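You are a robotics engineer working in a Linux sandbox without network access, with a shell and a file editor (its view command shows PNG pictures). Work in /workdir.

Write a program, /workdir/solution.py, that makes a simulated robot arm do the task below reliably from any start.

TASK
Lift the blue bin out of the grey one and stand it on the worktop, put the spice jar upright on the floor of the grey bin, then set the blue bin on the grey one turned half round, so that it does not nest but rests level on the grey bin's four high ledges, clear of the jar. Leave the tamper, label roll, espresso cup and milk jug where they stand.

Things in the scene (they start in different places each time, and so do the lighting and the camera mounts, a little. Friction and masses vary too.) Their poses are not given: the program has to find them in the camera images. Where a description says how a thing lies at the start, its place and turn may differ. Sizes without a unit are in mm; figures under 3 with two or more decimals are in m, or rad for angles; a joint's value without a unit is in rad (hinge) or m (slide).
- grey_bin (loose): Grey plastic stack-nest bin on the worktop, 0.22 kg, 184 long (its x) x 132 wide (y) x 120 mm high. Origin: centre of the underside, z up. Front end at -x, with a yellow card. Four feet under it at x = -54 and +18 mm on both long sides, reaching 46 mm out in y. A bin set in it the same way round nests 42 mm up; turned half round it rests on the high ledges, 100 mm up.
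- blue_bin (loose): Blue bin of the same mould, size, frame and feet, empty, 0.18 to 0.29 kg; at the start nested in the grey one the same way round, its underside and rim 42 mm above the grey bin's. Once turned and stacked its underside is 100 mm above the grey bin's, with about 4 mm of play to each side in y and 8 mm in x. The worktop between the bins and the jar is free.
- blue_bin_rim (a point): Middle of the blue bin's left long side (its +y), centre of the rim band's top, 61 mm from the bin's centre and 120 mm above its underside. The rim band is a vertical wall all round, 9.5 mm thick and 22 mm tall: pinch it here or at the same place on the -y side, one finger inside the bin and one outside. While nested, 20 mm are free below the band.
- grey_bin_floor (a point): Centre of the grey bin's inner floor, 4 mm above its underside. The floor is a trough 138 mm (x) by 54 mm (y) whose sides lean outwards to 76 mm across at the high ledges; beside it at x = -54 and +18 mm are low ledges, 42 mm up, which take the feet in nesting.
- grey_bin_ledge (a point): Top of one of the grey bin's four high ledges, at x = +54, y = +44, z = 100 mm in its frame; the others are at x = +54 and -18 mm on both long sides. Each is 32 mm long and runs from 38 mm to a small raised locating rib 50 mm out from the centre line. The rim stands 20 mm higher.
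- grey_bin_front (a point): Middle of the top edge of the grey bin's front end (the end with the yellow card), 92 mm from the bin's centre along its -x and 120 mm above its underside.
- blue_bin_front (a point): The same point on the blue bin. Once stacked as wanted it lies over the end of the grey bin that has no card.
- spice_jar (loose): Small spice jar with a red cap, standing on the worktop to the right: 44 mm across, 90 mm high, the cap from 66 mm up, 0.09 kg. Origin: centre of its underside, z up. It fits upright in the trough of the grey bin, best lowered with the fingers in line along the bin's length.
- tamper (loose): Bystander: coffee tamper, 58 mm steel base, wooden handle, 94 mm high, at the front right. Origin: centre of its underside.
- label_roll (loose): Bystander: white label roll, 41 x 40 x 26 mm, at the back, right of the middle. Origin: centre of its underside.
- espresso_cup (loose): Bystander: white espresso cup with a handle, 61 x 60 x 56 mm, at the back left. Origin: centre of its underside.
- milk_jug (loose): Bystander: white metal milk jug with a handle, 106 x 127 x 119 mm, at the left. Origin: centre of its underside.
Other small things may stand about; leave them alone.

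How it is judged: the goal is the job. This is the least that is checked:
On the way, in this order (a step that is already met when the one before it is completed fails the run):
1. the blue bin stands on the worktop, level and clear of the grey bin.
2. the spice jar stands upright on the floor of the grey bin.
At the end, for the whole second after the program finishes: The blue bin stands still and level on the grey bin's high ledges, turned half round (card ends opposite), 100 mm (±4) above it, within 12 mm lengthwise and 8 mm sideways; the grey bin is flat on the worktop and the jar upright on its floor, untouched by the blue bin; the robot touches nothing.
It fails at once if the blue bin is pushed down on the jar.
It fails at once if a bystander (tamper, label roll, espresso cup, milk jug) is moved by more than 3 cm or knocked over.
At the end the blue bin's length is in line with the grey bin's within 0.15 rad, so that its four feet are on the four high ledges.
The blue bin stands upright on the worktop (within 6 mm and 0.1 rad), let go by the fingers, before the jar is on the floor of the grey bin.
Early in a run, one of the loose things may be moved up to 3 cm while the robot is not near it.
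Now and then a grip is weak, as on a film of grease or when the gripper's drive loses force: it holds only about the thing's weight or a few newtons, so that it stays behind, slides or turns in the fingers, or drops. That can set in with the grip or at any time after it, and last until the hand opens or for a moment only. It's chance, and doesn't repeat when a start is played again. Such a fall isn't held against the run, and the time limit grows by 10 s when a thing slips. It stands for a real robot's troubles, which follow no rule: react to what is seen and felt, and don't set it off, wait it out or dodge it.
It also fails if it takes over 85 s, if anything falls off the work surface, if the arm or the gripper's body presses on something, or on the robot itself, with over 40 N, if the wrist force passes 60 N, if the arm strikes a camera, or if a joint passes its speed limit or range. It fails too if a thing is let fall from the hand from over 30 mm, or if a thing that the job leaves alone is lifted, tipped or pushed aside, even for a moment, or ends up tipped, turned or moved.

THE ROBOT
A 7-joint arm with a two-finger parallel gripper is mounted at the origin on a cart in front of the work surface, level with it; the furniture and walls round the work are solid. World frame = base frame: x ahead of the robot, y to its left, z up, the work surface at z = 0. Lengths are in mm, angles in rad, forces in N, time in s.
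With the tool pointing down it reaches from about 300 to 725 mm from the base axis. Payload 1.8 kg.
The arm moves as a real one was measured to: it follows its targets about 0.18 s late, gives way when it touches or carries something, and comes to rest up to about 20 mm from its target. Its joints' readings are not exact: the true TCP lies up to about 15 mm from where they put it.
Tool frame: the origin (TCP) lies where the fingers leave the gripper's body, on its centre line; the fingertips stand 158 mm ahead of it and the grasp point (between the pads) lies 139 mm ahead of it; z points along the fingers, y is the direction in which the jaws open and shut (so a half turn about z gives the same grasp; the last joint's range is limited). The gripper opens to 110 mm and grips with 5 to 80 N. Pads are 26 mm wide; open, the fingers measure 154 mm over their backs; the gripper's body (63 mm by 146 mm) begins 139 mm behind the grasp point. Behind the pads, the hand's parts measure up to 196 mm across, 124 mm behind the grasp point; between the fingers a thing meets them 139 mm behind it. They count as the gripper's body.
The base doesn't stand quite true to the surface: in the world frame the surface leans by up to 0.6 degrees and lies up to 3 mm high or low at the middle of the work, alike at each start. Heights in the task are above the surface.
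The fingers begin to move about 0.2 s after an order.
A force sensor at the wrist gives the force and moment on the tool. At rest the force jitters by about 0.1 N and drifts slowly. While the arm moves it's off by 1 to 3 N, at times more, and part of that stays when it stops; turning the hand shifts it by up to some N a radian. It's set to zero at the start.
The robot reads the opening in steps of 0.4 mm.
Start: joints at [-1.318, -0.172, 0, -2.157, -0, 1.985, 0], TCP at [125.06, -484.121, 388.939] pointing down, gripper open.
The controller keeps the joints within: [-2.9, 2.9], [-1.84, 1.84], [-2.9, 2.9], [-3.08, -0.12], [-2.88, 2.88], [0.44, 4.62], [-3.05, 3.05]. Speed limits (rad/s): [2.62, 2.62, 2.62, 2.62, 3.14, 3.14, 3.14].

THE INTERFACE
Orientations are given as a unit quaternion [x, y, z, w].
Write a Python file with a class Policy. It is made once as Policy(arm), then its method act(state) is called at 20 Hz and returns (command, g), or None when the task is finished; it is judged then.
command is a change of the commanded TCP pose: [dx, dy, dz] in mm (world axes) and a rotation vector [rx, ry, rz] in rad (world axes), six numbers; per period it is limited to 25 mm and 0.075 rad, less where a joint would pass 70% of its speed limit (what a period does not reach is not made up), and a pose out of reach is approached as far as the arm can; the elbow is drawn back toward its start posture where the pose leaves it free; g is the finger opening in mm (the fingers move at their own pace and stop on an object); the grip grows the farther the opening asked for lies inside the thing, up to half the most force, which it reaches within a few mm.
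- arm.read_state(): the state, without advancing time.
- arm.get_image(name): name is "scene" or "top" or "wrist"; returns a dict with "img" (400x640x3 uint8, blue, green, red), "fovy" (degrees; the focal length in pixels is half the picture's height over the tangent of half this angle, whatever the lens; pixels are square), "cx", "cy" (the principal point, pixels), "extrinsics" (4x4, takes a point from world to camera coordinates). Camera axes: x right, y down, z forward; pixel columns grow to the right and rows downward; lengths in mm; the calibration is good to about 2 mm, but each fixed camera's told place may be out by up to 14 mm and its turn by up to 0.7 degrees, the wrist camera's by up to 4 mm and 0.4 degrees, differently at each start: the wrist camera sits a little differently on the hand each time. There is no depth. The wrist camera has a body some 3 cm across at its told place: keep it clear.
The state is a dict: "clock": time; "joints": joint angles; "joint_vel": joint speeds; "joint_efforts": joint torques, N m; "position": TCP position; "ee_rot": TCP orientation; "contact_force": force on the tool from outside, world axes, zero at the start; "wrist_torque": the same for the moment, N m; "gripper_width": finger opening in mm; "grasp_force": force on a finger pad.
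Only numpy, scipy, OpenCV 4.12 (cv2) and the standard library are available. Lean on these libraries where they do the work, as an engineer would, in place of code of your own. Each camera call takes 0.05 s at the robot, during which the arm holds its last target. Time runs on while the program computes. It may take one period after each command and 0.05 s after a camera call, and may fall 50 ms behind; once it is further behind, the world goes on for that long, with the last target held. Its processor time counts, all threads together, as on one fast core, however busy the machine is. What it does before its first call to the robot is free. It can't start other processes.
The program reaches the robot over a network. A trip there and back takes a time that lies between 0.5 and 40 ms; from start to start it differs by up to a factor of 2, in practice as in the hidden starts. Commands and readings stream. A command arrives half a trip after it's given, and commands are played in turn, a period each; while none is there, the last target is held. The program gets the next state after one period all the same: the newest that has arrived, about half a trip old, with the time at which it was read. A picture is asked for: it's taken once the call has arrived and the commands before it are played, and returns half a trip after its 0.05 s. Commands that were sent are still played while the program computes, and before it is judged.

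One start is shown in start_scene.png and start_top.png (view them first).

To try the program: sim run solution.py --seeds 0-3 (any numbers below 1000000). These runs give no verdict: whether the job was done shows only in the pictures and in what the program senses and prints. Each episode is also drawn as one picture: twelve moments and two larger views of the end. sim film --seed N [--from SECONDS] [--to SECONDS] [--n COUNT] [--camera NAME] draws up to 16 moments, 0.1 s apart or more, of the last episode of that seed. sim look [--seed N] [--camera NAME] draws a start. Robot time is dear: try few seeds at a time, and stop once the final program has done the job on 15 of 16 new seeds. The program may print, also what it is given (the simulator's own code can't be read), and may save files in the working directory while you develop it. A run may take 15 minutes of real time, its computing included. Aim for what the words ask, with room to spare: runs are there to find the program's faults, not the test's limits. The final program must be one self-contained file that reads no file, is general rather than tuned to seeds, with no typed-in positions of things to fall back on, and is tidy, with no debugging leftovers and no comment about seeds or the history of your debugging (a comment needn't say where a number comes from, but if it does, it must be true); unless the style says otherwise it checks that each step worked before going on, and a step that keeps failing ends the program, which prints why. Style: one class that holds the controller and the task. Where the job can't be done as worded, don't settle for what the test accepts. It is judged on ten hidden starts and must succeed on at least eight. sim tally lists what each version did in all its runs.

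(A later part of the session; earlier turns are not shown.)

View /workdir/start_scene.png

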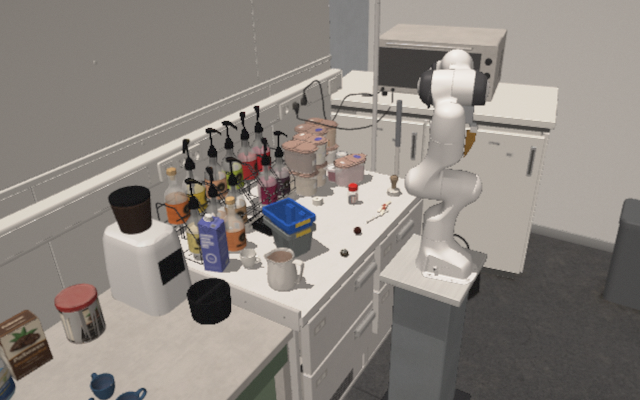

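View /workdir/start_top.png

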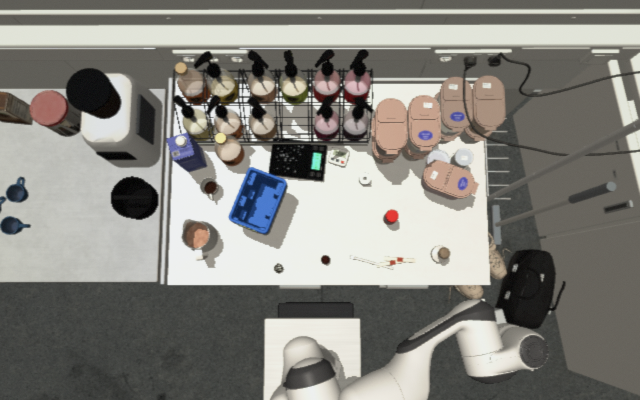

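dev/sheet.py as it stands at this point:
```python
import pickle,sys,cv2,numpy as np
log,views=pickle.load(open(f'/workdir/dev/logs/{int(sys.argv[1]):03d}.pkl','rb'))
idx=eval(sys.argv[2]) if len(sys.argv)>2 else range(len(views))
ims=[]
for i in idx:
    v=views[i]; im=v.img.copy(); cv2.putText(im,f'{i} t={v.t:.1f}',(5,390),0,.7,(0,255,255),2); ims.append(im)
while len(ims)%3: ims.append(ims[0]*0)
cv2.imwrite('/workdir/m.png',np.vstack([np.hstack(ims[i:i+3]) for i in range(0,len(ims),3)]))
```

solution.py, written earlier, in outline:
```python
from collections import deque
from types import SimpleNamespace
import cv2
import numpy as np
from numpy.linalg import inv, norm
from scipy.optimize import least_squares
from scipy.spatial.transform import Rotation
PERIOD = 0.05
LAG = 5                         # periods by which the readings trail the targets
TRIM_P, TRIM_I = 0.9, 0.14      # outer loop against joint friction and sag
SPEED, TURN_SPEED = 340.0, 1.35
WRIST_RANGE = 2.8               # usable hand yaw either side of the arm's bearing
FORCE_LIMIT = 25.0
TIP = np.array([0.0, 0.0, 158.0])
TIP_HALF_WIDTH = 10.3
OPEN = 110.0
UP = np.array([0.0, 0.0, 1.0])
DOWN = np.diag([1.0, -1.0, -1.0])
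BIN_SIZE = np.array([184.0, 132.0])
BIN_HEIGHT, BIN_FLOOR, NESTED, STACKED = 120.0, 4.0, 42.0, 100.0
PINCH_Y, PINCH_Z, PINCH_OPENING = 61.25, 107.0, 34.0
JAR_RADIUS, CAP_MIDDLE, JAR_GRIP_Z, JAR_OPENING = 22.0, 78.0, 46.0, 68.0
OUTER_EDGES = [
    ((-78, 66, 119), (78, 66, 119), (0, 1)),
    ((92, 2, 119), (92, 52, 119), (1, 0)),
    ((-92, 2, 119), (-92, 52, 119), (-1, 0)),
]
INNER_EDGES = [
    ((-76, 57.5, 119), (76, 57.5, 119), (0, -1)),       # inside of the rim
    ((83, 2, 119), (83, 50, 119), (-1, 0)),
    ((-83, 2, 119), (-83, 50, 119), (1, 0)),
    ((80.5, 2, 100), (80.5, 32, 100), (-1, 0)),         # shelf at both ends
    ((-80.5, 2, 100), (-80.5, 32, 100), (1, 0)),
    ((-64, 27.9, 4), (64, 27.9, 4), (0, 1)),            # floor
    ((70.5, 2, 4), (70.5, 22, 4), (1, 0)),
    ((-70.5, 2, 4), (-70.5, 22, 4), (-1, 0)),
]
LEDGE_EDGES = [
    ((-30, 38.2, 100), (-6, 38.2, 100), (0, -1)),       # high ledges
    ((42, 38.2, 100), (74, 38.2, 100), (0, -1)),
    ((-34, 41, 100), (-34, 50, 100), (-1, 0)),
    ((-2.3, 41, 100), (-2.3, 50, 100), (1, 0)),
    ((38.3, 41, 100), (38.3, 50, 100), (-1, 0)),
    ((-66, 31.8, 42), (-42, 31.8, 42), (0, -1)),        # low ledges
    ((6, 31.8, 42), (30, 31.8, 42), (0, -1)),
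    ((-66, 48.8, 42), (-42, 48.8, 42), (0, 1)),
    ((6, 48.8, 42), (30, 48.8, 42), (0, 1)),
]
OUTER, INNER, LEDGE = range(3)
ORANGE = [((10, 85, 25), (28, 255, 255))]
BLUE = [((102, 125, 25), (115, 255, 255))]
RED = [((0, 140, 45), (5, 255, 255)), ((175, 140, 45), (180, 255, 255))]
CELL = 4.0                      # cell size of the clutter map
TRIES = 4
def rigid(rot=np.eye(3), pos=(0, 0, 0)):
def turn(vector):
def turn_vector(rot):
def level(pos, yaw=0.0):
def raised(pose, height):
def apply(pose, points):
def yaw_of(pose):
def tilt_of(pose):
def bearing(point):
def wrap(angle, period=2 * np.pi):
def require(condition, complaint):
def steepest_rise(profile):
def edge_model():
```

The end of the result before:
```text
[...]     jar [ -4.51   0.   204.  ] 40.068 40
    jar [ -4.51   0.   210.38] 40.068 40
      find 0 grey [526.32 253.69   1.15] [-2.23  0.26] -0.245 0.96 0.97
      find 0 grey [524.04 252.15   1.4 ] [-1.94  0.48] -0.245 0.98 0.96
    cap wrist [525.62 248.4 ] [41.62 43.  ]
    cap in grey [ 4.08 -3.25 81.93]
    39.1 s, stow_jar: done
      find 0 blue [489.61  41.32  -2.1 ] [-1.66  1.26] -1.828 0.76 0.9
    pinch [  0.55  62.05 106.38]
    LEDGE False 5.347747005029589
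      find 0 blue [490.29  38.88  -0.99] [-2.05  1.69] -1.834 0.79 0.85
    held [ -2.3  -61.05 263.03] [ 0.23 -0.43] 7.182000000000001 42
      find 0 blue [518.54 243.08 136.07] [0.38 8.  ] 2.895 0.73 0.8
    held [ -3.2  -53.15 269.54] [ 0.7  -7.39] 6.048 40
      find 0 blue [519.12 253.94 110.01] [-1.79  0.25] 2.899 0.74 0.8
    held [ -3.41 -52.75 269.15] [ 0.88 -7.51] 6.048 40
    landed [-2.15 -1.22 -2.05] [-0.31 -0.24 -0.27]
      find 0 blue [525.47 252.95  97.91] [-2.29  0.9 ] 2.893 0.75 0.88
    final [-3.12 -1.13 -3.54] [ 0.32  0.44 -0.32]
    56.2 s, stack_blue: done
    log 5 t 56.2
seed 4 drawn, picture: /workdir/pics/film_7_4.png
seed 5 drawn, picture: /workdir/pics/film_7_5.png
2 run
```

```bash
cd /workdir; cat > dev/tr.py <<'E'
import pickle,sys,numpy as np
sys.path.insert(0,'/workdir'); from solution import *
np.set_printoptions(suppress=True,precision=1,linewidth=170)
log,views=pickle.load(open(f'/workdir/dev/logs/{int(sys.argv[1]):03d}.pkl','rb'))
a,b=map(float,sys.argv[2:4]); k=int(sys.argv[4]) if len(sys.argv)>4 else 1
for st,t,s,g in [l for l in log if a<l[0]['clock']<b][::k]:
    H=rigid(Rotation.from_quat(st['ee_rot']).as_matrix(),st['position'])
    print(f"{st['clock']:.2f}",apply(t,TIP),apply(H,TIP)-apply(t,TIP),100*turn_vector(H[:3,:3]@t[:3,:3].T),'F',st['contact_force'],10*st['wrist_torque'],round(g),round(st['gripper_width'],1),round(st['grasp_force'],1))
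E
python3 dev/tr.py 5 14.5 19.4 2; echo;  python3 dev/tr.py 5 42 54 3; python3 dev/sheet.py 5 "range(5,20)"
```

View /workdir/pics/film_7_4.png

```text
14.55 [496.8 181.4 248.7] [ 7.9 11.7  1.6] [-0.5  0.2 11.1] F [-1.6 -1.6 -2.3] [-1.4  1.7  0.8] 0 7.2 40.9
14.65 [487.  168.9 248.2] [17.7 22.2 -1.1] [-0.7  1.  21.5] F [-0.5 -0.6 -2.9] [-0.5  0.9  1.1] 0 7.2 40.9
14.75 [476.4 155.8 247.7] [27.  30.8 -2.6] [-0.9  1.5 28.9] F [-0.3 -0.  -2.6] [-0.   0.4  0.9] 0 7.2 40.9
14.85 [466.4 143.5 247.2] [32.6 35.4 -3.8] [-1.   2.2 32.4] F [-0.1 -1.3 -2.3] [0.4 0.1 0.8] 0 7.2 40.9
14.95 [457.1 132.  246.7] [33.9 35.5 -4. ] [-1.1  2.7 33.8] F [-0.  -0.5 -3.4] [-0.1  0.3  0.7] 0 7.2 40.9
15.05 [448.6 121.2 246.2] [32.5 33.  -3.1] [-1.1  3.  34.2] F [-0.7  0.9 -2.5] [-0.7  0.9  0.3] 0 7.2 40.9
15.15 [441.2 111.  245.7] [29.6 29.8 -1.6] [-1.1  3.1 34.3] F [-0.2  0.1 -2.2] [-0.6  0.8 -0. ] 0 7.2 40.9
15.25 [434.7 101.2 245.3] [25.9 26.9 -0.3] [-1.   3.1 34.4] F [-1.8 -0.6 -2.1] [-0.   1.   0.2] 0 7.2 40.9
15.35 [429.3  91.8 244.8] [21.9 24.6  0.3] [-1.   3.2 34.4] F [-0.3 -0.4 -3.8] [-0.3  1.1  0.1] 0 7.2 40.9
15.45 [425.1  82.6 244.2] [18.  22.8  0.6] [-1.   3.3 34.4] F [-0.2 -0.5 -2.6] [0.  1.1 0.1] 0 7.2 40.9
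15.55 [422.1  74.3 240.6] [14.2 20.7  3.5] [-1.1  3.4 33.1] F [-0.7  0.4 -3.6] [0.2 0.6 0. ] 0 7.2 40.9
15.65 [420.6  68.3 228.2] [10.1 17.1 15. ] [-1.1  3.5 28.5] F [ 0.8 -1.  -2.4] [ 0.6  0.1 -0.3] 0 7.2 40.9
15.75 [420.1  65.5 204.3] [ 5.3 11.  36.7] [-1.   3.8 20.3] F [ 0.9  0.4 -2.7] [ 0.6 -0.7 -0.2] 0 7.2 40.9
15.85 [420.   64.9 173.2] [-1.1  3.9 61.1] [-1.   4.6 11.8] F [ 1.4 -1.5 -1.3] [-0.4  1.  -0.4] 0 7.2 40.9
15.95 [420.   64.8 145. ] [-3.7 -0.5 73.6] [-0.9  4.5  6.1] F [ 0.5 -0.3 -1.2] [-0.1 -0.5 -0.3] 0 7.2 40.9
16.05 [420.   64.8 127.3] [-4.7 -1.8 66.1] [-0.6  3.7  3.6] F [ 1.1 -0.4 -1.8] [ 0.2 -1.3 -0.2] 0 7.2 40.9
16.15 [420.   64.8 120.5] [-7.3 -1.8 42.8] [-0.6  3.6  2.6] F [ 1.7 -0.9 -2.6] [ 0.8 -0.7 -0.4] 0 7.2 40.9
16.25 [420.   64.8 119.6] [-10.1  -1.4  16.7] [-0.5  3.9  1.9] F [ 0.7 -0.9 -4.6] [ 0.9 -0.  -0.4] 0 7.2 40.9
16.35 [420.   64.8 119.6] [-10.7  -0.8  -1.4] [-0.4  4.   0.9] F [ 0.8  0.  -4.1] [ 0.9 -0.1 -0.4] 0 7.2 40.9
16.45 [420.   64.8 119.6] [-9.3 -0.3 -8.6] [-0.3  3.9  0.1] F [ 2.4  0.2 -4.1] [ 0.9 -1.1 -0.3] 0 7.2 40.9
16.55 [420.   64.8 119.6] [-7.5 -0.  -7.7] [-0.2  3.4  0. ] F [ 1.5 -0.2 -3.7] [ 0.9 -0.3 -0. ] 0 7.2 40.9
16.65 [420.   64.8 119.6] [-5.3  0.3 -4.2] [-0.1  2.6  0. ] F [ 1.   0.3 -2.5] [ 1.  -0.2  0.1] 0 7.2 40.9
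16.75 [420.   64.9 118. ] [-3.4  0.6  0.8] [0.1 2.  0. ] F [ 0.9 -0.2 -2.2] [ 0.6  0.3 -0.5] 0 7.2 40.9
16.91 [420.2  64.9 113.4] [-1.2  0.9  8.8] [0.3 1.8 0. ] F [ 1.1 -0.1 -2.4] [ 0.9  0.5 -0.1] 0 7.2 40.9
17.01 [420.2  64.9 111.7] [ 0.2  1.1 10.3] [0.4 1.3 0. ] F [ 2.1  0.5 -1.5] [ 1.1 -0.  -0. ] 0 7.2 40.9
17.11 [420.2  64.9 110. ] [0.1 1.1 9.2] [0.5 0.8 0. ] F [ 1.7  0.  -2.4] [ 1.  -0.2  0. ] 0 7.2 40.9
17.21 [420.2  64.9 108.3] [-2.5  0.7  7. ] [0.4 0.9 0. ] F [ 1.4 -0.  -3.3] [ 0.9  1.6 -0.1] 0 7.2 40.9
17.31 [420.2  64.9 106.6] [-3.6  0.5  5.1] [0.5 0.8 0. ] F [ 0.9 -0.4 -2.1] [ 0.6  1.2 -0.1] 0 7.2 40.9
17.41 [420.2  64.9 104.9] [-2.8  0.7  4.1] [ 0.6  0.4 -0.1] F [ 1.   0.2 -2.8] [ 0.6  1.  -0.3] 0 7.2 40.9
17.51 [420.2  64.9 103.2] [-1.7  0.9  4.2] [ 0.6  0.2 -0.1] F [ 1.4 -0.1 -2.8] [ 0.7  0.8 -0.5] 0 7.2 40.9
17.61 [420.2  64.9 101.5] [-1.5  1.   4.7] [ 0.6  0.3 -0.2] F [ 0.9  0.  -2.9] [ 0.6  1.1 -0.2] 0 7.2 40.9
17.71 [420.2  64.9  99.8] [-1.4  0.8  5.3] [ 0.5  0.4 -0.1] F [ 1.1 -0.  -3.1] [ 0.8  1.4 -0.2] 0 7.2 40.9
17.81 [420.2  64.9  98.1] [-0.7  0.5  5.9] [ 0.4  0.3 -0.1] F [ 0.6 -0.1 -2.3] [ 0.3  1.8 -0.2] 0 7.2 40.9
17.91 [420.2  64.9 103.7] [ 0.5  0.4 -0. ] [ 0.3 -0.  -0.1] F [ 0.4 -0.3  1.8] [ 0.5  5.  -0.4] 0 7.2 41.0
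18.01 [420.2  64.9 103.7] [ 1.2  0.4 -0. ] [ 0.3 -0.2 -0.1] F [0.3 0.1 2. ] [ 0.8  5.1 -0.2] 34 7.2 41.0
18.11 [420.2  64.9 103.7] [1.2 0.4 0. ] [ 0.3 -0.2 -0.1] F [0.7 0.1 0.5] [ 1.2  3.7 -0.2] 34 7.2 41.0
18.21 [420.2  64.9 103.7] [1.3 0.4 0.1] [ 0.3 -0.3 -0.1] F [-1.5  0.3  2.9] [ 2.3  8.  -0.2] 34 14.0 1.7
18.31 [420.2  64.9 103.7] [1.7 0.5 0.8] [ 0.3 -0.4 -0.1] F [0.7 0.2 0.3] [ 0.7  0.4 -0.2] 34 31.4 0.2
18.41 [420.2  64.9 103.7] [1.7 0.4 0.8] [ 0.2 -0.4 -0. ] F [1.3 0.2 0.3] [ 0.7 -0.9 -0.2] 34 33.6 0.0
18.51 [419.9  65.  110.8] [ 1.9  0.2 -6.2] [ 0.2 -0.4 -0. ] F [ 1.2 -0.1 -0.1] [ 0.7 -0.3 -0.1] 34 34.0 0.1
18.61 [419.2  65.3 131.2] [  2.7  -0.1 -26.6] [ 0.2 -0.5 -0. ] F [ 1.3  0.2 -0. ] [ 0.6 -0.4 -0.1] 34 34.0 0.0
18.71 [418.7  65.5 146.7] [  4.5  -0.1 -40.4] [ 0.3 -0.8 -0. ] F [ 1.6  0.4 -1.5] [ 0.6 -0.5 -0.3] 34 34.0 0.0
18.81 [418.6  65.6 148.7] [  6.   -0.1 -33.7] [ 0.2 -0.9 -0.1] F [ 1.4  0.2 -1.4] [ 0.5 -0.2 -0.1] 34 34.0 0.0
18.91 [418.6  65.6 148.7] [  7.1  -0.2 -18.6] [ 0.1 -0.9 -0.1] F [0.9 0.7 0.4] [ 0.4 -0.8 -0.2] 34 34.0 0.0
19.01 [418.6  65.6 148.7] [ 7.1 -0.2 -3.9] [ 0.  -1.3 -0.1] F [1.2 0.6 0.7] [ 0.2 -0.6 -0.1] 34 34.0 0.0
19.11 [418.6  65.6 148.7] [ 5.4 -0.2  5.3] [ 0.  -1.6 -0.1] F [1.4 0.1 0.4] [ 0.2 -0.3 -0.2] 34 34.0 0.0
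19.21 [418.6  65.6 148.7] [ 3.2 -0.2  8.7] [-0.  -1.6  0. ] F [0.6 0.1 1.1] [0.4 0.4 0. ] 34 34.0 0.0
19.31 [418.6  65.4 148.8] [ 2.  -0.   7.2] [-0.1 -1.2  0.1] F [ 1.4 -0.   0.3] [ 0.4 -0.4 -0.2] 110 34.0 0.0

42.01 [547.7  29.1 122. ] [-1.4  4.4 14.6] [ 0.9 -0.1  1.1] F [-0.1 -4.4  0.2] [-2.4  1.   1.8] 34 34.0 0.0
42.16 [547.3  27.9 112.2] [-3.6 -0.6 19.6] [0.8 0.6 0.2] F [-0.4 -5.2  0.7] [-3.5  1.3  1.7] 34 34.0 0.0
42.31 [547.1  27.2 106.9] [-1.3 -0.3 16.2] [0.6 0.1 0.3] F [-0.  -4.9 -0. ] [-3.4  0.6  1.7] 34 34.0 0.0
42.46 [547.1  27.1 106.1] [-0.4  3.6  3.6] [0.3 0.1 0.6] F [-0.1 -4.  -1.1] [-2.2  0.5  1.8] 34 34.0 0.0
42.61 [547.1  27.1 106.1] [-2.5  3.  -4.6] [0.1 1.  0.4] F [-0.  -2.9  0.4] [1.4 0.9 1.3] 34 34.0 0.9
42.76 [547.1  27.1 106.1] [-0.7 -1.2 -3.3] [ 0.1  0.5 -0.3] F [ 0.5 -4.3  0.1] [-2.8  0.5  1.8] 34 34.0 0.0
42.91 [547.1  27.1 106.1] [ 0.5 -3.3 -1.3] [-0.   0.1 -0.4] F [ 0.4 -4.7 -0. ] [-3.4  0.6  1.6] 34 34.0 0.0
43.06 [547.1  27.1 106.1] [ 0.5  0.8 -0.7] [ 0.1 -0.   0.3] F [ 0.5 -3.9 -0.3] [-2.6  0.7  1.6] 34 34.0 0.0
43.21 [547.1  27.1 106.1] [ 0.3  3.5 -0.8] [ 0.2 -0.   0.7] F [ 0.2 -3.7 -0.1] [-1.9  0.8  1.5] 34 34.0 0.0
43.36 [547.1  27.1 106.1] [ 0.5 -0.2 -0.8] [ 0.1 -0.   0.1] F [ 0.3 -4.   0.2] [-2.5  0.6  1.7] 34 34.0 0.0
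43.51 [547.1  27.1 106.1] [ 0.7 -3.5 -0.8] [-0.  -0.  -0.4] F [ 0.3 -4.7  0.2] [-3.2  0.6  1.7] 34 34.0 0.0
43.66 [547.1  27.1 106.1] [ 0.5 -0.3 -0.8] [ 0.1 -0.   0.2] F [ 0.8 -4.8 -0.1] [-2.9  0.8  1.7] 34 34.0 0.0
43.81 [547.1  27.1 106.1] [ 0.3  3.6 -0.9] [ 0.1 -0.   0.5] F [ 0.1 -3.8 -0. ] [-1.8  0.7  1.9] 34 34.0 0.0
43.96 [547.1  27.1 106.1] [ 0.5  1.1 -0.7] [ 0.  -0.1  0. ] F [ 0.3 -4.   0.4] [-2.3  0.7  1.6] 34 34.0 0.0
44.11 [547.1  27.1 104.9] [ 0.9 -3.3  0.8] [-0.1 -0.1 -0.6] F [ 0.4 -5.1  0.1] [-3.3  0.5  1.6] 34 34.0 0.0
44.26 [547.1  27.1 103.7] [ 0.8 -1.4  2.1] [-0.  -0.1 -0.3] F [ 0.2 -4.9  0.2] [-2.9  0.6  1.7] 34 34.0 0.0
44.41 [547.1  27.1 102.5] [0.6 3.1 3.3] [ 0.1 -0.1  0.5] F [-0.1 -4.2 -0.3] [-2.1  0.7  1.7] 34 34.0 0.0
44.56 [547.1  27.1 101.3] [0.5 2.  4.4] [ 0.1 -0.1  0.3] F [ 0.5 -4.   0. ] [-2.3  0.6  1.9] 34 34.0 0.0
44.71 [547.1  27.1 100.1] [-0.7 -2.6  4.4] [ 0.   0.2 -0.5] F [ 1.  -4.7 -0.1] [-3.2  0.4  1.6] 34 34.0 0.0
44.86 [547.1  27.1  98.9] [-2.3 -2.4  4. ] [-0.   0.4 -0.4] F [ 0.4 -4.8 -0. ] [-3.3  0.7  1.6] 34 34.0 0.0
45.01 [547.1  27.1  97.7] [-1.8  2.   4.2] [0.1 0.1 0.4] F [-0.1 -4.4  0.3] [-3.7  1.4  1.8] 34 34.0 0.4
45.16 [547.1  27.1  96.5] [-1.3  1.6  5.1] [-0.  -0.1  0.4] F [-0.2 -3.2  2.1] [0.9 2.4 1.5] 34 34.0 0.9
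45.31 [547.1  27.1  95.3] [-0.6 -0.3  5.9] [ 0.  -0.2  0. ] F [-0.2 -3.4  3.3] [1.7 3.1 1.5] 34 34.0 1.7
45.46 [547.1  27.1  94.1] [-0.4  0.   6.7] [ 0.  -0.2  0.1] F [-0.8 -4.2  5.3] [-2.4  5.2  1.8] 34 34.0 2.7
45.61 [547.1  27.1  92.9] [-0.2 -0.2  7.5] [ 0.  -0.3  0. ] F [-1.1 -4.1  7.2] [-1.1  6.4  1.9] 34 34.0 3.6
45.76 [547.1  27.1  95.6] [ 0.3 -0.3  4.6] [ 0.1 -0.4  0. ] F [-1.5 -4.6  9.2] [-2.   7.7  1.9] 34 34.0 4.6
45.91 [547.1  27.1 106.1] [ 0.6 -0.3 -6.1] [ 0.1 -0.4 -0. ] F [-1.3 -4.5 10.4] [-2.2  7.7  1.8] 34 34.0 5.1
46.06 [547.1  27.1 106.1] [ 0.8 -0.3 -5.7] [ 0.1 -0.5  0. ] F [-1.6 -4.9  8.1] [-3.3  7.6  2. ] 34 34.0 4.0
46.21 [547.1  27.1 106.1] [ 1.  -0.3 -5.5] [ 0.1 -0.6  0. ] F [-1.5 -5.1  6.8] [-4.1  8.   2. ] 34 34.0 3.6
46.36 [547.1  27.1 106.1] [ 1.5 -0.2 -4.8] [ 0.  -0.7  0.1] F [-1.5 -5.   3.7] [-4.2  7.1  2.1] 34 34.0 2.0
46.51 [547.1  27.1 106.1] [ 1.1 -0.1 -4.8] [ 0.  -0.6  0.1] F [-1.4 -4.9  3.6] [-3.9  6.4  1.9] 34 34.0 1.8
46.66 [547.1  27.1 106.1] [ 0.2  0.2 -4.6] [ 0.  -0.2  0.1] F [-1.2 -4.6  2.1] [-3.3  5.3  1.9] 34 34.0 1.1
46.81 [547.1  27.1 106.1] [ 0.5  0.4 -4.3] [ 0.  -0.2  0.1] F [-0.5 -4.5  1. ] [-2.9  3.5  1.7] 34 34.0 0.5
46.96 [547.1  27.1 106.1] [ 1.   0.5 -3.8] [ 0.1 -0.3  0. ] F [ 0.1 -4.2  0.1] [-2.6  1.2  1.8] 34 34.0 0.1
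47.11 [547.1  27.1 106.1] [ 1.5  0.4 -3.2] [ 0.1 -0.4  0. ] F [ 0.1 -4.4  0.2] [-2.6  0.8  1.9] 34 34.0 0.0
47.26 [547.1  27.1 106.1] [ 1.1  0.3 -2.7] [ 0.1 -0.2 -0. ] F [-0.1 -4.1 -0.2] [-2.6  1.   1.6] 34 34.0 0.0
47.41 [547.1  27.1 106.1] [ 1.1  0.3 -2.3] [ 0.1 -0.1 -0. ] F [ 0.2 -4.  -0.2] [-2.5  0.8  1.9] 0 34.0 0.0
47.56 [547.1  27.1 106.1] [ 1.1  0.3 -2.1] [ 0.1 -0.1  0. ] F [ 0.3 -4.1 -0. ] [-2.4  0.7  1.6] 0 34.0 0.0
47.71 [547.1  27.1 106.1] [ 0.9  0.3 -1.8] [ 0.  -0.1  0. ] F [ 1.3 -4.2  2.1] [-2.4 -3.1  2.9] 0 12.1 18.8
47.86 [547.1  27.1 106.1] [ 1.1 -0.1 -0.8] [-0.1 -0.  -0. ] F [ 0.4 -4.1 -1.3] [-2.1 -0.6  1.5] 0 7.2 41.9
48.07 [547.1  27.1 106.9] [ 1.1 -0.1 -1.7] [-0.1 -0.  -0. ] F [ 0.5 -4.1 -1.3] [-2.2 -0.7  1.5] 0 7.2 41.9
48.22 [547.1  27.1 116.8] [  1.1  -0.1 -11.6] [-0.1 -0.  -0. ] F [ 0.5 -4.1 -1.5] [-2.3 -0.7  1.5] 0 7.2 41.9
48.37 [547.1  27.1 141.2] [  0.6  -0.  -35.4] [-0.1  0.1 -0. ] F [ 0.5 -4.3 -3. ] [-2.4 -1.1  1.6] 0 7.2 41.5
48.52 [547.1  27.1 171.1] [ -1.4  -0.  -55.8] [-0.1  1.1 -0. ] F [-1.  -4.4 -4.1] [-3.1 -0.3  1.7] 0 7.2 41.5
48.67 [547.1  27.1 201.1] [  0.3   0.3 -58.8] [-0.1  1.1 -0.1] F [ 0.2 -5.1 -3.9] [-3.3 -1.4  1.7] 0 7.2 41.5
48.82 [547.1  27.1 229.5] [  2.2   0.4 -51.3] [ 0.   0.3 -0.1] F [ 0.5 -5.6 -1.6] [-3.3 -1.5  1.8] 0 7.2 41.5
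48.97 [547.1  27.1 247.3] [  0.4   0.4 -34.6] [ 0.1 -0.1 -0.2] F [-0.2 -5.2 -2.1] [-3.1 -0.6  1.5] 0 7.2 41.5
49.12 [547.1  27.1 251.5] [ -0.9   0.4 -12.5] [ 0.2 -0.4 -0.2] F [ 0.5 -3.5 -0.9] [-3.3 -0.3  1.7] 0 7.2 41.5
49.27 [547.1  27.5 251.5] [-0.2  0.1 -1.2] [ 0.1 -0.6  0.3] F [ 0.4 -4.3 -2.2] [-3.3 -1.1  1.6] 0 7.2 41.5
49.42 [547.5  32.7 251.4] [-1.7 -5.3 -0.2] [-0.1 -0.1  7. ] F [ 0.2 -4.5 -2.3] [-3.1 -0.4  1.8] 0 7.2 41.5
49.57 [547.2  45.9 251. ] [ -2.2 -17.5  -0.6] [-0.4  0.4 20.7] F [ 0.2 -4.9 -2.7] [-4.4 -0.6  1.9] 0 7.2 41.5
49.72 [544.9  63.  250.5] [ -0.3 -27.6  -0.3] [-0.8  0.6 29.5] F [-0.  -4.6 -2. ] [-4.9 -0.6  1.9] 0 7.2 41.5
49.87 [540.6  81.8 249.9] [  2.8 -31.7   0.3] [-1.1  0.7 32. ] F [-1.1 -4.2 -3. ] [-3.9 -0.2  1.8] 0 7.2 41.5
50.02 [534.7 102.4 249.2] [  6.7 -33.8   1. ] [-1.4  0.7 32.6] F [ 0.2 -3.6 -0.9] [-3.1  0.1  1.7] 0 7.6 20.9
50.17 [527.5 125.2 248.4] [ 10.9 -36.6   1.7] [-1.7  0.7 32.7] F [-2.  -3.4 -2.2] [-2.3  1.4  1.6] 0 6.0 40.1
50.32 [519.7 150.4 247.5] [ 14.7 -39.9   2.5] [-1.9  0.7 32.7] F [-1.7 -2.1 -3.2] [-3.1  1.   1.3] 0 6.0 40.1
50.47 [512.2 175.7 246.7] [ 16.2 -41.    2.8] [-2.1  0.7 31.1] F [-2.9 -3.4 -2.8] [-2.6  1.2  1.4] 0 6.0 40.1
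50.62 [508.2 190.3 246.3] [ 12.2 -29.8   2.2] [-2.1  0.7 21.7] F [-2.7 -1.6 -3. ] [-1.7  1.2  1. ] 0 6.0 40.1
50.77 [507.5 192.9 246.2] [ 4.9 -9.7  1.8] [-2.   0.6  9.1] F [-0.9 -0.9 -2.4] [0.4 2.1 0.8] 0 6.0 40.1
50.92 [507.5 192.9 246.2] [ 1.  -0.3  1.3] [-1.9  0.6  2.6] F [-1.9 -0.1 -2.5] [1.  2.1 0.8] 0 6.0 40.1
51.07 [507.5 192.9 246.2] [ 0.2 -4.6 -1.2] [-2.   1.1 -0.3] F [-1.7 -2.1 -3.3] [-1.6  1.2  0.6] 0 6.0 40.1
51.22 [507.5 192.9 246.2] [ 0.4 -8.7 -2. ] [-1.8  1.3 -1.3] F [-1.3 -2.6 -2.9] [-2.9  1.3  0.8] 0 6.0 40.1
51.37 [507.5 192.9 246.2] [ 0.8 -5.3  0.2] [-1.2  0.6 -1.1] F [-1.6 -1.7 -3.1] [-1.8  1.   0.7] 0 6.0 40.1
51.52 [507.5 192.9 246.1] [-0.9 -1.2  1.8] [-0.9  0.2 -0.5] F [-1.6 -1.4 -2.8] [-1.3  1.7  1. ] 0 6.0 40.1
51.73 [507.5 192.9 244. ] [-2.2 -1.3  2.3] [-2.   0.7 -0.4] F [-1.7 -1.4 -2.6] [-1.4  2.   0.7] 0 6.0 40.1
51.88 [507.6 193.  237.1] [ 0. -3.  8.] [-4.5  1.5 -1.1] F [-1.5 -1.9 -2.6] [-2.7  1.9  0.8] 0 6.0 40.1
52.03 [507.7 193.1 228.2] [ 2.9 -0.4 13.4] [-4.2  1.4 -1. ] F [-1.1 -1.3 -1.9] [-2.3  1.4  0.9] 0 6.0 40.1
52.18 [507.7 193.1 220.4] [ 2.3  0.4 13.3] [-2.1  0.9 -0.5] F [-1.4 -1.6 -3. ] [-3.   1.9  0.9] 0 6.0 40.1
52.33 [507.7 193.1 217. ] [-0.5 -1.9  7.3] [-0.9  0.5 -0.4] F [-1.1 -2.3 -3.5] [-4.8  2.6  0.9] 0 6.0 40.1
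52.48 [507.7 193.1 216.7] [-2.2 -2.6  1.1] [-0.1  0.2 -0.4] F [-1.6 -2.6 -3.4] [-5.1  2.7  0.9] 0 6.0 40.1
52.63 [507.7 193.1 216.7] [-2.7 -1.  -0. ] [-0.   0.1 -0.1] F [-2.  -2.2 -2.9] [-4.5  2.8  1. ] 0 6.0 40.1
52.78 [507.7 193.1 216.7] [-2.9  0.9  0.1] [ 0.  -0.1  0.2] F [-1.8 -1.8 -2.4] [-3.7  2.9  1. ] 0 6.0 40.1
52.93 [507.7 193.1 216.7] [-2.4 -0.3  0.2] [ 0.1 -0.1 -0. ] F [-1.9 -2.  -3. ] [-4.6  2.7  1. ] 0 6.0 40.1
53.08 [507.7 193.1 216.7] [-1.7 -2.1  0.2] [ 0.1 -0.  -0.4] F [-1.5 -2.3 -2.7] [-5.   2.3  0.9] 0 6.0 40.1
53.23 [507.7 193.1 216.7] [-2.1 -1.   0.2] [ 0.2 -0.  -0.2] F [-1.8 -2.2 -2.3] [-4.6  2.5  1. ] 0 6.0 40.1
53.38 [507.7 193.1 216.7] [-2.8  1.2  0.3] [ 0.2 -0.1  0.2] F [-1.4 -1.9 -2.5] [-3.9  2.7  0.8] 0 6.0 40.1
53.53 [507.7 193.1 216.7] [-2.6  0.6  0.3] [ 0.2 -0.1  0.1] F [-1.7 -2.  -2.3] [-4.2  2.6  0.9] 0 6.0 40.1
53.68 [507.7 193.1 216.7] [-1.7 -1.6  0.3] [ 0.3 -0.1 -0.3] F [-1.4 -2.1 -2.4] [-5.2  2.3  1. ] 0 6.0 40.1
53.83 [507.7 193.1 216.7] [-1.8 -1.2  0.3] [ 0.3 -0.1 -0.3] F [-1.8 -2.  -2.5] [-4.7  2.6  1. ] 0 6.0 40.1
53.98 [507.7 193.2 216.4] [-2.6  1.1  0.5] [ 0.3 -0.   0.2] F [-1.8 -2.1 -2.7] [-4.4  2.7  0.9] 0 6.0 40.1
Traceback (most recent call last):
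  File "/workdir/dev/sheet.py", line 6, in <module>
    v=views[i]; im=v.img.copy(); cv2.putText(im,f'{i} t={v.t:.1f}',(5,390),0,.7,(0,255,255),2); ims.append(im)
      ~~~~~^^^
IndexError: list index out of range
```

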